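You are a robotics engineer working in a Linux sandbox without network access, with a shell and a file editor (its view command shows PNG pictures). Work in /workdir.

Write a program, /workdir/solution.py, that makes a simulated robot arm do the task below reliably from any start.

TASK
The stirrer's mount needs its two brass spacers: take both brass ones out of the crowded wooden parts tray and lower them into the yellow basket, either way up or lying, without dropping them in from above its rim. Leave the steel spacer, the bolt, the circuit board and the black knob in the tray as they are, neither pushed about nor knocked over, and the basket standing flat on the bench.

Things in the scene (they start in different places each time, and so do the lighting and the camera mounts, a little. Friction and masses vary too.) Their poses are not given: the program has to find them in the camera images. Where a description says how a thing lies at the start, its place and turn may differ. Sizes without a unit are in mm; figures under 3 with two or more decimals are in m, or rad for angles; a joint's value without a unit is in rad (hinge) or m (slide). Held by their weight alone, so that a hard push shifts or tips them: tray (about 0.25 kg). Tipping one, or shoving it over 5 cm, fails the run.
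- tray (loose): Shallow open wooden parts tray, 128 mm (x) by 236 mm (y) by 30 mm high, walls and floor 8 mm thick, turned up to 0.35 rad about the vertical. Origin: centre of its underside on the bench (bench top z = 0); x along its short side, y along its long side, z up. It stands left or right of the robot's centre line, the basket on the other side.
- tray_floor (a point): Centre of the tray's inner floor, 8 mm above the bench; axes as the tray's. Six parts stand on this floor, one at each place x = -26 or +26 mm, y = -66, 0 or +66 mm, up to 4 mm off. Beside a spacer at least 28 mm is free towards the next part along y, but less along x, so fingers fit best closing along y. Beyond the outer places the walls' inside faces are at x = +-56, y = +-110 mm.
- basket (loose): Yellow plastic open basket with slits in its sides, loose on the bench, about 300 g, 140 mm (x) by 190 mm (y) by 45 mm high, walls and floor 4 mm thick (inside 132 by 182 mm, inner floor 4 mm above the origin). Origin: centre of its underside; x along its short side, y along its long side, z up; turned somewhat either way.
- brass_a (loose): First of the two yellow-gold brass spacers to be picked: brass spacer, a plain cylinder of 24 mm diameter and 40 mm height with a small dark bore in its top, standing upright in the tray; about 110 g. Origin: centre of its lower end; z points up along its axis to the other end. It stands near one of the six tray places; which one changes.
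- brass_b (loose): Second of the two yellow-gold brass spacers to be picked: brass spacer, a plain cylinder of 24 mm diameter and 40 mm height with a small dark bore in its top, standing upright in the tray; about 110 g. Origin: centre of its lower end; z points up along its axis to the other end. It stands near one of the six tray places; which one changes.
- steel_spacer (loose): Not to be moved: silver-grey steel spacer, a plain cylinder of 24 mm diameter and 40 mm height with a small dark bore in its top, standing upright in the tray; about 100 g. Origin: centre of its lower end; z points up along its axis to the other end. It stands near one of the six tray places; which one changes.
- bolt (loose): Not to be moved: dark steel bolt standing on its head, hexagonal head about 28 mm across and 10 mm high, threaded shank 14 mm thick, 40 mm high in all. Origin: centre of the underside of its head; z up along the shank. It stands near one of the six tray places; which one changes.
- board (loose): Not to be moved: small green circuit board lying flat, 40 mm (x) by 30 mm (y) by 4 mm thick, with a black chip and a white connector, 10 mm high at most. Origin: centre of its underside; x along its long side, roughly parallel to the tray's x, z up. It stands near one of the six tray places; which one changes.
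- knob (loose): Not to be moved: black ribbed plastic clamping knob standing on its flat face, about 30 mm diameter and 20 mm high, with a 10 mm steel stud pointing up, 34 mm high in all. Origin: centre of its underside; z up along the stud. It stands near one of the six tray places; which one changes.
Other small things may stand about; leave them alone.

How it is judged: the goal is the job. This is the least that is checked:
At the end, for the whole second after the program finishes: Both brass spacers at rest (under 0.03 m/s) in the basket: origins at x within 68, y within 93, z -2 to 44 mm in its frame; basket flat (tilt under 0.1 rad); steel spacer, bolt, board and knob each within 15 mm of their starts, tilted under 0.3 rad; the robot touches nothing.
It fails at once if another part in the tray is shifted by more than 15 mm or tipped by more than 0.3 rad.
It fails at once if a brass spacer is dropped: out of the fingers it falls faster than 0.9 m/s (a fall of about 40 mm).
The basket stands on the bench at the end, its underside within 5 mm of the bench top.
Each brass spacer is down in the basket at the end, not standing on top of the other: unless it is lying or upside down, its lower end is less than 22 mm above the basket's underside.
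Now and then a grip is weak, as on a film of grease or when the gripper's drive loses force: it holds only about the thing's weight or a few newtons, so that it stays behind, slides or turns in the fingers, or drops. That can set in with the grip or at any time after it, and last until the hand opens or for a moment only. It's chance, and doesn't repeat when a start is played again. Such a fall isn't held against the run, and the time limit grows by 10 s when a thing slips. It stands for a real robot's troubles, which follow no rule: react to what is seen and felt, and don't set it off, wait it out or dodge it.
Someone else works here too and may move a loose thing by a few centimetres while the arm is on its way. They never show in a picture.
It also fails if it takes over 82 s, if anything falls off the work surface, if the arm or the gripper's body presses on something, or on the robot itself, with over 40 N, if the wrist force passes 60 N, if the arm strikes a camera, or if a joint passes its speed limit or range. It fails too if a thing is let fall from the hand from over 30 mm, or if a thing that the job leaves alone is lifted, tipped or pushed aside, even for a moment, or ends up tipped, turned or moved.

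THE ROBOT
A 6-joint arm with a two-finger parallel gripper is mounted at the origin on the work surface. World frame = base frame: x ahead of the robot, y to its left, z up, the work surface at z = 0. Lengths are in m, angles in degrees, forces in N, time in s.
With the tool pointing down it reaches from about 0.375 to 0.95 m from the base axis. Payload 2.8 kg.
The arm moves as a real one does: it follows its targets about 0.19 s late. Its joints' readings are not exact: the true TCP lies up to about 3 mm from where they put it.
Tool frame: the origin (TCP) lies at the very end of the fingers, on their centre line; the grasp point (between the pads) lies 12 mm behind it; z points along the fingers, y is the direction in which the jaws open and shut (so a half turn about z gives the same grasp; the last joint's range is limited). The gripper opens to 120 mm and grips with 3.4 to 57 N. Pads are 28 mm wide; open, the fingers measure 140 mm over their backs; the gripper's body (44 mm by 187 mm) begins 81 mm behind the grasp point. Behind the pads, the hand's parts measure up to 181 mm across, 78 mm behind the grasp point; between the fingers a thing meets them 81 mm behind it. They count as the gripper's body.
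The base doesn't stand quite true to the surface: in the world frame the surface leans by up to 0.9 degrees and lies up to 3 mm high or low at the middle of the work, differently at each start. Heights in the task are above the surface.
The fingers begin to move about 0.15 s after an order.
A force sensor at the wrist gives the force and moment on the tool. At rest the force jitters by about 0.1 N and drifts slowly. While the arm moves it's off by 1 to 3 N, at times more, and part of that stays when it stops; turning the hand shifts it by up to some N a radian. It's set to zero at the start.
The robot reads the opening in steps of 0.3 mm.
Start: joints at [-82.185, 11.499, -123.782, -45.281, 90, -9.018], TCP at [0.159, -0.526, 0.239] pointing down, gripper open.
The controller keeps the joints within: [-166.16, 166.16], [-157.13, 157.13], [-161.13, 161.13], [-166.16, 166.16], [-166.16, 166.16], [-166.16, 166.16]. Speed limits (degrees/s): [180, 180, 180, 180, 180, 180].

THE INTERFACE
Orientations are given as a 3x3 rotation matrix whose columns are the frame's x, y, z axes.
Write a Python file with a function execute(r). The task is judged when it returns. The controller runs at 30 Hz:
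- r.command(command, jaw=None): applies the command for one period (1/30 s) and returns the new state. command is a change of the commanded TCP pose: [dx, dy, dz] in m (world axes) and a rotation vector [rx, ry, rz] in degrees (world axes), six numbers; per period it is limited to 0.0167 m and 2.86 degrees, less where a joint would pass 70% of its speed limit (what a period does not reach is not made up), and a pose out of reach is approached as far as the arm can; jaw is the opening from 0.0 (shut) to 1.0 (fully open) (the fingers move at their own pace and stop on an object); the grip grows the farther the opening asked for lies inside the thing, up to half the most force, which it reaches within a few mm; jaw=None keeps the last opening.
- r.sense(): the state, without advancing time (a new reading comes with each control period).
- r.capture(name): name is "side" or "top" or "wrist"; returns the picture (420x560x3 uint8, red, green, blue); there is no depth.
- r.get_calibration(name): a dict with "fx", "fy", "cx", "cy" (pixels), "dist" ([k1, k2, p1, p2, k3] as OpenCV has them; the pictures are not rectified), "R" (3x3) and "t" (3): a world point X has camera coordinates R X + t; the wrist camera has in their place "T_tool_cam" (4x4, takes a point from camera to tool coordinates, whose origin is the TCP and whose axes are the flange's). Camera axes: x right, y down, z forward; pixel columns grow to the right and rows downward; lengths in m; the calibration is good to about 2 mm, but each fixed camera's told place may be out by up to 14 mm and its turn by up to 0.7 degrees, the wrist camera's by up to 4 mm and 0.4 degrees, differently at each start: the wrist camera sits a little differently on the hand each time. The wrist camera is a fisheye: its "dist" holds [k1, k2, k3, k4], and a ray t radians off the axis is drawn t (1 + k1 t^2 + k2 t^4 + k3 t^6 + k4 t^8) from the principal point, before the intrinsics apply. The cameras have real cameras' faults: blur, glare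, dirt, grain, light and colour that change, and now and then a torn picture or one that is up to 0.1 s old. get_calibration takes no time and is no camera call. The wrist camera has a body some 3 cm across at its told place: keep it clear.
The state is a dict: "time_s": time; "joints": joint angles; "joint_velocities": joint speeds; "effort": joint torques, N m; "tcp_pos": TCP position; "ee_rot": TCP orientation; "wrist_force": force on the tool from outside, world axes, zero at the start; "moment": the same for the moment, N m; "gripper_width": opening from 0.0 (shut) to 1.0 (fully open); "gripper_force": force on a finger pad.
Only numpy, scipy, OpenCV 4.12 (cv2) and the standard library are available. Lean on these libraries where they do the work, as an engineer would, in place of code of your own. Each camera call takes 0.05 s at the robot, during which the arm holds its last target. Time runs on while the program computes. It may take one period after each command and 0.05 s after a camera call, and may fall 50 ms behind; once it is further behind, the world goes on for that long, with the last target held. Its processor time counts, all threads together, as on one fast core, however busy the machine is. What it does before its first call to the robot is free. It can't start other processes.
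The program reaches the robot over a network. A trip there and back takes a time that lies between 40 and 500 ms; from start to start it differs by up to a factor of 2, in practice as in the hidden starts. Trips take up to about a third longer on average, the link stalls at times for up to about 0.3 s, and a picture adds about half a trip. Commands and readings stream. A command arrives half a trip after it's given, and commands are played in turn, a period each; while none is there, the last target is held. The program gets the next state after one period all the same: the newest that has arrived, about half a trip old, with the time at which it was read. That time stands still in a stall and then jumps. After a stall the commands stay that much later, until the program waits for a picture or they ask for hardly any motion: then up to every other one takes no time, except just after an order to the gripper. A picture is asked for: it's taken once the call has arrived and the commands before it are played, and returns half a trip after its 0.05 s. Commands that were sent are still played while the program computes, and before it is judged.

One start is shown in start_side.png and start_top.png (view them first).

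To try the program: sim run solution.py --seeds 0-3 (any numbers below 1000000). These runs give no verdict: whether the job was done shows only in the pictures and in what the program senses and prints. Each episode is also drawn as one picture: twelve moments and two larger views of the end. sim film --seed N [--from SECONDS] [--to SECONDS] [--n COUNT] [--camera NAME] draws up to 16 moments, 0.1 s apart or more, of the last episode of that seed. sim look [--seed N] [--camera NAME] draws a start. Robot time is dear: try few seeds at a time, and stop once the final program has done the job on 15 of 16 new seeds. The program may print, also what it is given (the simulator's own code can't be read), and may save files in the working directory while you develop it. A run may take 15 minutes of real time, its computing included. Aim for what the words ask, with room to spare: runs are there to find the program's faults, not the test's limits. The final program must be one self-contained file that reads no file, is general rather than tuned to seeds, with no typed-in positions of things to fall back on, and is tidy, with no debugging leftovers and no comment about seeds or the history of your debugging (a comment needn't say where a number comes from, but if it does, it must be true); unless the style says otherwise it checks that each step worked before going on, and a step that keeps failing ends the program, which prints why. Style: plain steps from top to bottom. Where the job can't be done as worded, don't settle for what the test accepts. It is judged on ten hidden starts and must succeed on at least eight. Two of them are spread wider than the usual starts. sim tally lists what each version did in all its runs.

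View /workdir/start_side.png

View /workdir/start_top.png

```bash
cd /workdir; ls -la; sim --help; sim run --help; sim look --help; nproc; python3 -c "import cv2,scipy,numpy;print(cv2.__version__,scipy.__version__,numpy.__version__)"
```

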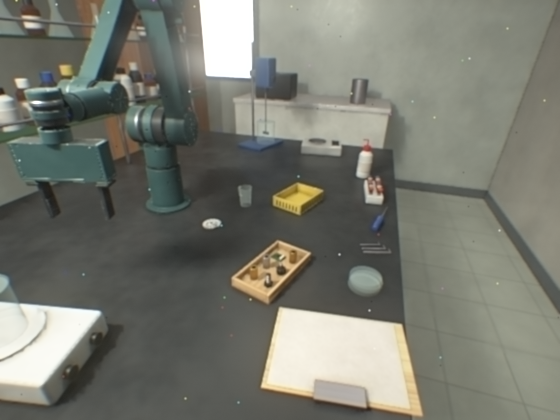

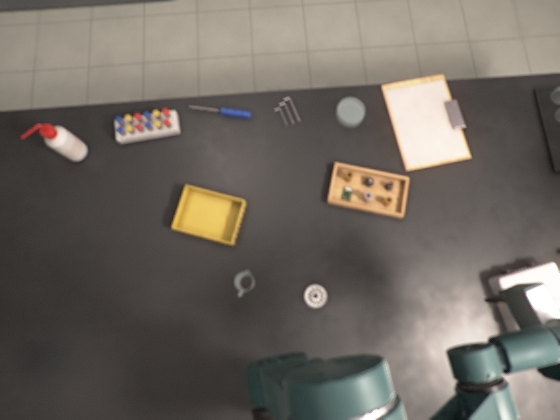

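```text
total 488
drwxr-xr-x  3 agent agent   4096 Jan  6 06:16 .
drwxr-xr-x 23 root  root    4096 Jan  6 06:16 ..
drwxr-xr-x  2 agent agent   4096 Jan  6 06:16 pics
-rw-r--r--  1 agent agent 227731 Jan  1  1970 start_side.png
-rw-r--r--  1 agent agent 258019 Jan  1  1970 start_top.png
usage: sim [-h] {run,look,film,tally} ...

positional arguments:
  {run,look,film,tally}

options:
  -h, --help            show this help message and exit
usage: sim run [-h] [--seeds SEEDS] [--film] program

positional arguments:
  program

options:
  -h, --help     show this help message and exit
  --seeds SEEDS
  --film
usage: sim look [-h] [--seed SEED] [--camera CAMERA]

options:
  -h, --help       show this help message and exit
  --seed SEED
  --camera CAMERA
4
4.12.0 1.16.1 2.3.5
```

```bash
cd /workdir; ls pics; for s in 0 1 2 3 4 5 6 7; do sim look --seed $s --camera top; done; sim look --seed 0 --camera wrist; ls pics
cat > probe.py <<'E'
import numpy as np, cv2, pickle
def execute(r):
    np.set_printoptions(precision=4,suppress=True)
    print(r.sense())
    for n in ("side","top","wrist"):
        print(n,r.get_calibration(n))
    for i in range(5):
        s=r.command([0]*6); print(s["time_s"])
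E
sim run probe.py --seeds 0
```

```text
picture: /workdir/pics/look_1.png
picture: /workdir/pics/look_2.png
picture: /workdir/pics/look_3.png
picture: /workdir/pics/look_4.png
picture: /workdir/pics/look_5.png
picture: /workdir/pics/look_6.png
picture: /workdir/pics/look_7.png
picture: /workdir/pics/look_8.png
picture: /workdir/pics/look_9.png
look_1.png
look_2.png
look_3.png
look_4.png
look_5.png
look_6.png
look_7.png
look_8.png
look_9.png
seed 0: ran (1.5 s)
  peaks (forces smoothed over 0.04 s; joint_speed as a share of its limit): {'wrist_N': 1.13, 'joint_speed': 0.01}
  printed:
    {'time_s': 0.0, 'joints': array([ -82.1853,   11.7832, -124.1704,  -45.004 ,   89.9997,   -9.0217]), 'joint_velocities': array([-0.0106,  0.7653, -1.318 ,  0.85  , -0.1716,  0.0128]), 'effort': array([ -0.1605, -22.7574,  15.2681,  -3.8296,   0.0036,   0.0136]), 'tcp_pos': array([ 0.1586, -0.5214,  0.2318]), 'ee_rot': array([[ 0.2896, -0.9571, -0.0023],
           [-0.957 , -0.2896,  0.0164],
           [-0.0164, -0.0026, -0.9999]]), 'wrist_force': array([0., 0., 0.]), 'moment': array([-0.    , -0.0005,  0.0003]), 'gripper_force': 0.0, 'gripper_width': 1.0001332445036641}
    side {'fx': 305.9816666666667, 'fy': 305.795, 'cx': 280.67833333333334, 'cy': 213.79333333333335, 'dist': array([0., 0., 0., 0., 0.]), 'R': array([[ 0.965 ,  0.2623,  0.0065],
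           [ 0.1246, -0.4365, -0.8911],
           [-0.2308,  0.8607, -0.4539]]), 't': array([-0.5034, -0.0392,  1.3035])}
    top {'fx': 378.0991666666667, 'fy': 377.6208333333334, 'cx': 283.57166666666666, 'cy': 209.75083333333333, 'dist': array([-0.0562,  0.0644,  0.0006,  0.0008, -0.0208]), 'R': array([[-0.0295, -0.9995, -0.0112],
           [-0.9736,  0.0313, -0.2262],
           [ 0.2265,  0.0042, -0.974 ]]), 't': array([-0.0147,  0.5305,  1.0654])}
    wrist {'fx': 366.8875, 'fy': 366.625, 'cx': 279.5, 'cy': 209.5, 'dist': array([-0.012,  0.   ,  0.   ,  0.   ]), 'T_tool_cam': array([[-0.0002, -0.9622, -0.2725,  0.0768],
           [ 1.    , -0.0001, -0.0001, -0.0108],
           [ 0.0001, -0.2725,  0.9622, -0.1622],
           [ 0.    ,  0.    ,  0.    ,  1.    ]])}
    0.0
    0.0333
    0.0667
    0.1
    0.1333
seed 0 drawn, picture: /workdir/pics/film_1_0.png
1 run
```

```bash
cd /workdir; python3 -c "
import cv2,numpy as np
im=[cv2.imread(f'pics/look_{i}.png') for i in range(1,10)]
print([i.shape for i in im])
im=[cv2.resize(i,(560,420)) for i in im]
cv2.imwrite('m.png',np.vstack([np.hstack(im[i:i+3]) for i in (0,3,6)]))"
```

View /workdir/m.png

View /workdir/pics/film_1_0.png

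```text
[(420, 560, 3), (420, 560, 3), (420, 560, 3), (420, 560, 3), (420, 560, 3), (420, 560, 3), (420, 560, 3), (420, 560, 3), (420, 560, 3)]
```

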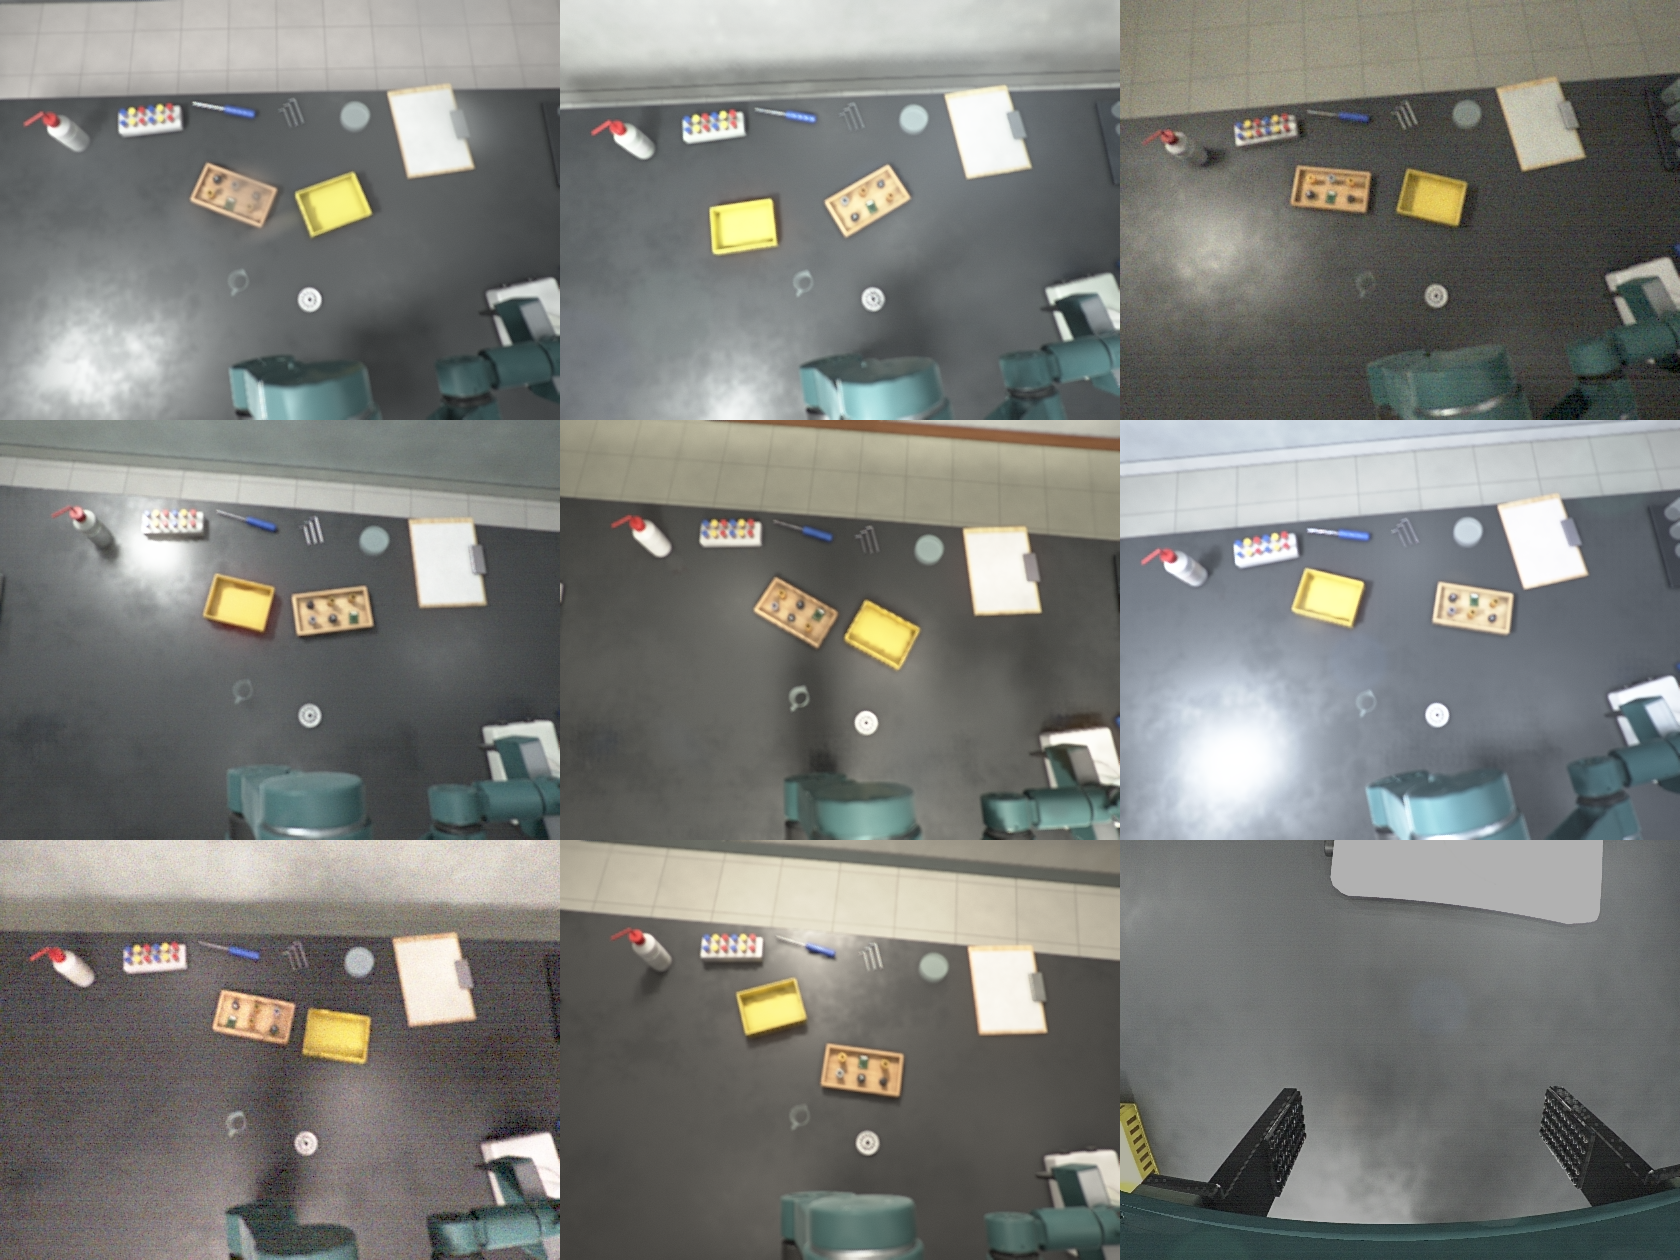

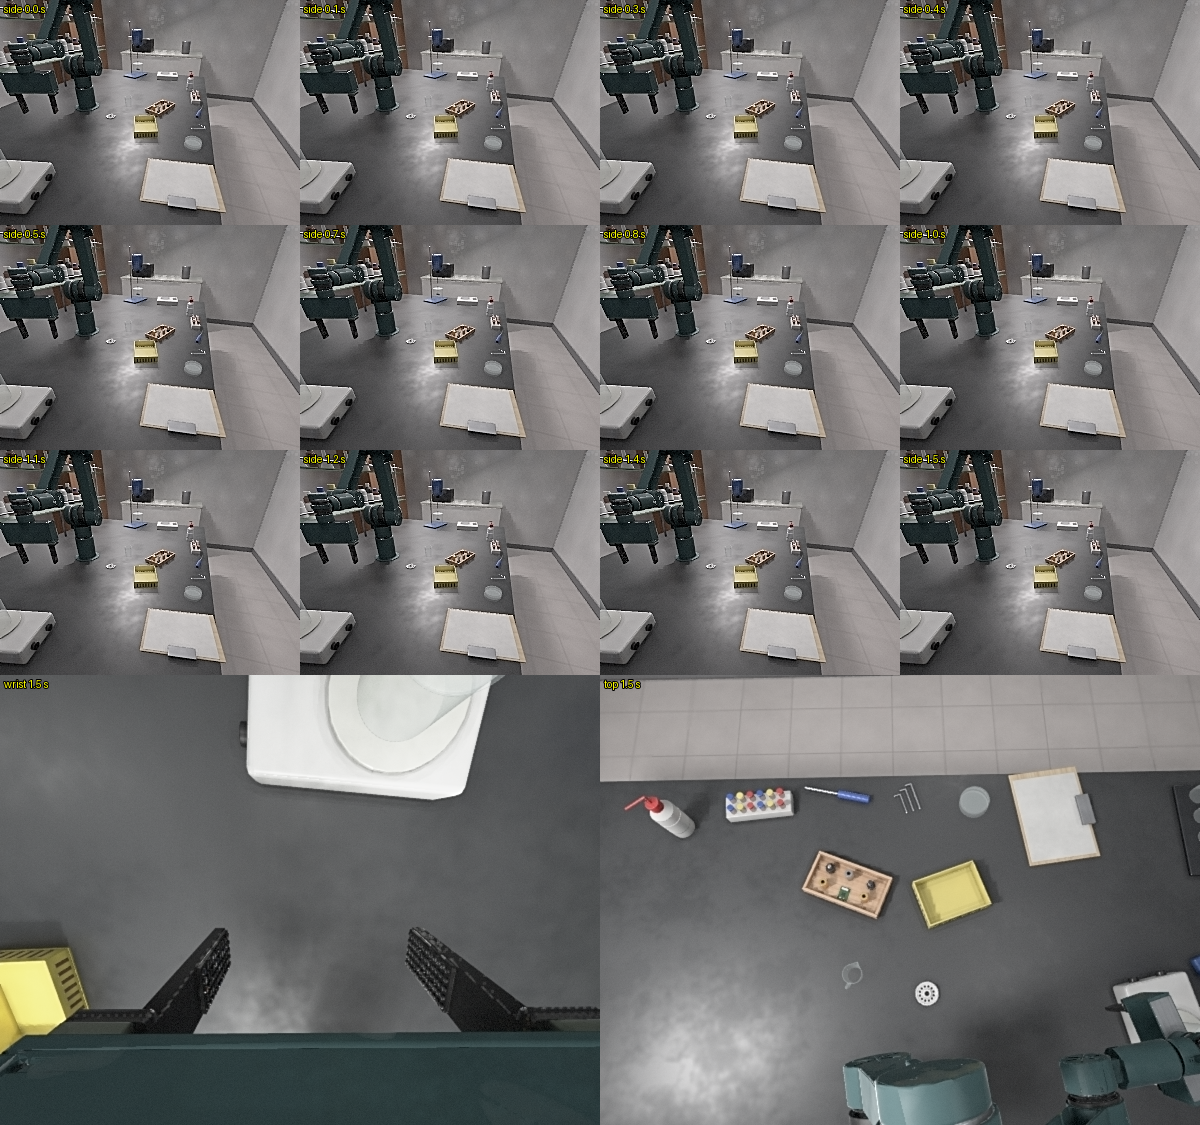

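```bash
cd /workdir; mkdir -p data; cat > collect.py <<'E'
import numpy as np, cv2, pickle, time, os
from scipy.spatial.transform import Rotation as Rot
def down(yaw):
    c,s=np.cos(yaw),np.sin(yaw)
    return np.array([[c,s,0],[s,-c,0],[0,0,-1.]])
def coarse(img,cal):
    res=0.004
    xs=np.arange(0.3,1.0,res); ys=np.arange(-0.55,0.55,res)
    X,Y=np.meshgrid(xs,ys,indexing='ij')
    P=np.stack([X,Y,np.full_like(X,0.03)],-1).reshape(-1,3)
    K=np.array([[cal['fx'],0,cal['cx']],[0,cal['fy'],cal['cy']],[0,0,1]])
    uv=cv2.projectPoints(P,cv2.Rodrigues(cal['R'])[0],cal['t'],K,cal['dist'])[0].reshape(X.shape+(2,)).astype(np.float32)
    m=cv2.GaussianBlur(cv2.remap(img,uv,None,cv2.INTER_LINEAR),(0,0),1).astype(np.float32)
    warm=(m[...,0]-m[...,2])/(m[...,0]+30)
    k=(warm-np.median(warm)>0.14).astype(np.uint8)
    k=cv2.morphologyEx(k,cv2.MORPH_OPEN,np.ones((2,2),np.uint8))
    out=[]
    for c in cv2.findContours(k,cv2.RETR_EXTERNAL,cv2.CHAIN_APPROX_NONE)[0]:
        (u,v),(w,h),a=cv2.minAreaRect(c)
        if not(0.1<min(w,h)*res<0.18 and 0.16<max(w,h)*res<0.28): continue
        if w<h:a+=90
        mk=np.zeros_like(k);cv2.drawContours(mk,[c],0,1,-1)
        col=m[mk>0].mean(0)
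        out.append(((col[1]-col[2])/(col[0]-col[2]),xs[0]+v*res,ys[0]+u*res,-np.radians((a+90)%180-90)))
    out.sort()
    print(out)
    return out[0][1:],out[-1][1:]
def execute(r):
    D=dict(cal={n:r.get_calibration(n) for n in("top","side","wrist")},shots=[],log=[])
    s=r.sense(); cp=s['tcp_pos'].copy(); cR=s['ee_rot'].copy()
    def cmd(d,jaw=None):
        s=r.command(d,jaw); D['log'].append((cp.copy(),cR.copy(),s)); return s
    def move(p,R,jaw=None,v=0.3,wait=25):
        nonlocal cp,cR
        dp=np.array(p)-cp; dr=Rot.from_matrix(R@cR.T).as_rotvec(degrees=True)
        n=int(max(np.linalg.norm(dp)/v,np.linalg.norm(dr)/50,0.3)*30*1.5)
        u=np.linspace(0,1,n+1); u=np.diff(3*u**2-2*u**3)
        for w in u:
            cp=cp+dp*w; cmd(np.r_[dp*w,dr*w],jaw)
        cR=R
        for i in range(wait): cmd([0]*6)
    def shot(n,tag):
        s0=r.sense(); im=r.capture(n); s=r.sense()
        D['shots'].append((n,tag,im,s)); print(tag,round(s0['time_s'],2),round(s['time_s'],2),np.round((s['tcp_pos']-cp)*1e3,1),np.round(Rot.from_matrix(s['ee_rot']@cR.T).as_rotvec(degrees=True),2),np.round(s['wrist_force'],1))
        return im
    top=shot('top','top'); shot('side','side'); shot('wrist','start')
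    T,B=coarse(top,D['cal']['top'])
    def at(F,x,y,z): 
        c,s_=np.cos(F[2]),np.sin(F[2]); return [F[0]+c*x-s_*y,F[1]+s_*x+c*y,z]
    move(at(T,-0.02,0,0.16),down(T[2]),1.0); shot('wrist','t160')
    move(at(T,-0.03,0,0.10),down(T[2]),1.0); shot('wrist','t100')
    move(at(T,-0.026,0.066,0.075),down(T[2]),0.36); shot('wrist','h1')
    move(at(T,0.026,0,0.075),down(T[2])); shot('wrist','h2')
    move(at(T,0.026,-0.066,0.075),down(T[2])); shot('wrist','h3'); shot('top','top2')
    move(at(B,-0.02,0,0.12),down(B[2]),0.2); shot('wrist','b120')
    move(at(B,0,0,0.08),down(B[2]),0.0); shot('wrist','b80')
    pickle.dump(D,open(f'/workdir/data/c_{int(T[0]*1e3)}_{int(T[1]*1e3)}.pkl','wb'))
E
sim run collect.py --seeds 0-3; ls data
```

```text
seed 0: ran (16.24 s)
  peaks (forces smoothed over 0.04 s; joint_speed as a share of its limit): {'wrist_N': 2.05, 'joint_speed': 0.43}
  printed:
    top 0.0 0.12 [ 0.1 -0.6  0.7] [-0.11 -0.02 -0.  ] [ 0.1 -0.5  1.4]
    side 0.12 0.27 [ 0.1 -0.5  0.6] [-0.09 -0.01  0.  ] [-0.  -0.7  1. ]
    start 0.27 0.45 [ 0.1 -0.3  0.4] [-0.06 -0.01 -0.  ] [ 0.2 -0.4  1.1]
    [(np.float32(0.5072914), np.float64(0.5950414428710937), np.float64(0.1268994750976562), np.float64(-0.3947911278930359)), (np.float32(0.6168988), np.float64(0.7101082458496093), np.float64(-0.42828704833984377), np.float64(-0.8884798081306003)), (np.float32(0.9126136), np.float64(0.5565999755859374), np.float64(-0.17779995727539066), np.float64(0.32175060604625016))]
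    t160 5.18 5.36 [ 0.7 -5.   6.7] [-0.5  -0.81 -0.  ] [-0.8 -0.4  0.7]
    t100 6.62 6.78 [ 0.8 -5.   6.8] [-0.49 -0.82 -0.  ] [-0.7 -0.2  0.6]
    h1 8.05 8.2 [ 0.7 -5.1  6.7] [-0.5  -0.82 -0.01] [-0.5 -0.3  0.5]
    h2 9.45 9.68 [ 0.7 -5.   6.7] [-0.51 -0.81  0.  ] [-0.6 -0.4  0.5]
    h3 10.96 11.12 [ 0.7 -4.9  6.7] [-0.49 -0.81  0.  ] [-0.8 -0.3  0.5]
    top2 11.12 11.26 [ 0.7 -4.9  6.7] [-0.49 -0.81  0.  ] [-0.7 -0.4  0.5]
    b120 13.32 13.47 [ 0.7 -5.   6.8] [ 0.15 -0.95  0.  ] [-0.9 -0.7  0.5]
    b80 14.74 14.92 [ 0.7 -4.9  6.8] [ 0.17 -0.94  0.  ] [-0.8 -1.1  0.4]
seed 1: ran (16.28 s)
  peaks (forces smoothed over 0.04 s; joint_speed as a share of its limit): {'wrist_N': 1.63, 'joint_speed': 0.25}
  printed:
    top 0.0 0.12 [ 0.  -0.1  0.1] [-0.01 -0.    0.  ] [0.2 0.  0.1]
    side 0.12 0.26 [ 0.  -0.   0.1] [-0.01 -0.    0.  ] [-0.   0.1 -0. ]
    start 0.26 0.41 [ 0.  -0.   0.1] [-0.01 -0.    0.  ] [ 0.1 -0.   0.2]
    [(np.float32(0.6818138), np.float64(0.5554698791503907), np.float64(-0.07653158569335938), np.float64(0.4883339953917966)), (np.float32(0.95323884), np.float64(0.4894197845458984), np.float64(0.30793170166015627), np.float64(0.11710878051070839))]
    t160 4.28 4.43 [ 0.3 -1.7  3.7] [ 0.19 -0.54  0.01] [0.  0.9 0.1]
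    t100 5.69 5.86 [ 0.4 -1.7  3.8] [ 0.18 -0.53  0.01] [0.2 0.8 0.1]
    h1 7.12 7.3 [ 0.4 -1.6  3.8] [ 0.21 -0.55  0.  ] [ 0.1  0.6 -0.1]
    h2 8.56 8.72 [ 0.2 -1.6  3.7] [ 0.19 -0.53  0.  ] [-0.1  0.9  0. ]
    h3 9.97 10.14 [ 0.2 -1.8  3.7] [ 0.16 -0.51  0.01] [0.1 0.7 0.2]
    top2 10.14 10.29 [ 0.2 -1.8  3.7] [ 0.16 -0.51  0.01] [0.3 0.8 0.1]
    b120 13.36 13.52 [ 0.3 -1.7  3.7] [-0.01 -0.56  0.01] [0.2 0.8 0.2]
    b80 14.78 14.95 [ 0.3 -1.7  3.7] [-0.02 -0.56  0.  ] [0.2 0.7 0.1]
seed 2: ran (16.74 s)
  peaks (forces smoothed over 0.04 s; joint_speed as a share of its limit): {'wrist_N': 2.01, 'joint_speed': 0.23}; upsets: ['basket was moved 19 mm at 12.4 s']
  printed:
    top 0.0 0.22 [ 0.  -0.2  0.2] [-0.03 -0.    0.  ] [-0.2  0.4  0.7]
    side 0.22 0.38 [ 0.  -0.2  0.2] [-0.04 -0.01  0.  ] [-0.1 -0.3 -0.3]
    start 0.38 0.53 [ 0.  -0.1  0.2] [-0.03 -0.01  0.  ] [-0.  -0.4  0.4]
    [(np.float32(0.5741082), np.float64(0.6381538696289062), np.float64(0.1987691650390625), np.float64(-0.19739556394651794)), (np.float32(0.79665804), np.float64(0.5769220581054688), np.float64(-0.1182227478027344), np.float64(-0.33667482763699974))]
    t160 5.66 5.82 [ 0.6 -5.1  6.8] [-0.33 -0.89 -0.  ] [ 0.  -0.2  0.5]
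    t100 7.09 7.25 [ 0.8 -5.   6.9] [-0.32 -0.9   0.  ] [-0.1 -0.2  0.5]
    h1 8.51 8.68 [ 0.7 -5.1  6.8] [-0.34 -0.9  -0.01] [ 0.2 -0.1  0.7]
    h2 9.94 10.11 [ 0.6 -5.   6.7] [-0.34 -0.89  0.  ] [-0.1 -0.1  0.4]
    h3 11.38 11.54 [ 0.6 -4.9  6.7] [-0.32 -0.89  0.  ] [ 0.1 -0.2  0.7]
    top2 11.54 11.68 [ 0.6 -5.   6.7] [-0.32 -0.89  0.  ] [ 0.  -0.4  0.4]
    b120 13.82 13.98 [ 0.7 -5.   6.8] [-0.45 -0.85  0.01] [ 0.2 -0.2  0.4]
    b80 15.25 15.41 [ 0.5 -5.4  6.7] [-0.45 -0.83  0.  ] [-0.1 -0.1  0.7]
seed 3: ran (13.91 s)
  peaks (forces smoothed over 0.04 s; joint_speed as a share of its limit): {'wrist_N': 1.84, 'joint_speed': 0.2}; upsets: ['basket was moved 25 mm at 5.8 s']
  printed:
    top 0.0 0.08 [ 0.  -0.   0.1] [-0.01  0.   -0.  ] [ 0.  -0.2  0.1]
    side 0.08 0.21 [ 0.  -0.1  0.1] [-0.01  0.   -0.  ] [-0.2  0.   0.2]
    start 0.21 0.33 [-0.  -0.1  0.1] [-0.02 -0.   -0.  ] [-0.1 -0.2 -0.2]
    [(np.float32(0.5803199), np.float64(0.5928447265625), np.float64(-0.15129421997070314), np.float64(0.2165502835078856))]
    t160 3.96 4.09 [ 0.1 -1.3  1.1] [ 0.01 -0.28 -0.01] [-0.3  0.  -0. ]
    t100 5.36 5.49 [ 0.2 -1.3  1.2] [ 0.   -0.3  -0.01] [-0.1 -0.  -0.4]
    h1 6.76 6.88 [ 0.1 -1.2  1.1] [ 0.03 -0.3  -0.01] [-0.2 -0.1 -0.1]
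    h2 8.16 8.26 [-0.  -1.2  1. ] [ 0.02 -0.28 -0.01] [-0.7  0.1 -0. ]
    h3 9.53 9.66 [ 0.  -1.2  1.1] [ 0.   -0.28  0.  ] [-0.3  0.  -0.1]
    top2 9.66 9.78 [ 0.  -1.3  1.1] [ 0.   -0.28 -0.  ] [-0.4 -0.  -0. ]
    b120 11.04 11.2 [ 0.1 -1.3  1. ] [ 0.01 -0.27 -0.  ] [-0.2  0.  -0.1]
    b80 12.47 12.58 [ 0.  -1.2  1.1] [ 0.01 -0.29 -0.01] [-0.3 -0.1 -0.3]
seed 0 drawn, picture: /workdir/pics/film_5_0.png
seed 1 drawn, picture: /workdir/pics/film_5_1.png
seed 2 drawn, picture: /workdir/pics/film_5_2.png
seed 3 drawn, picture: /workdir/pics/film_5_3.png
4 run
c_555_-76.pkl
c_592_-151.pkl
c_595_126.pkl
c_638_198.pkl
```

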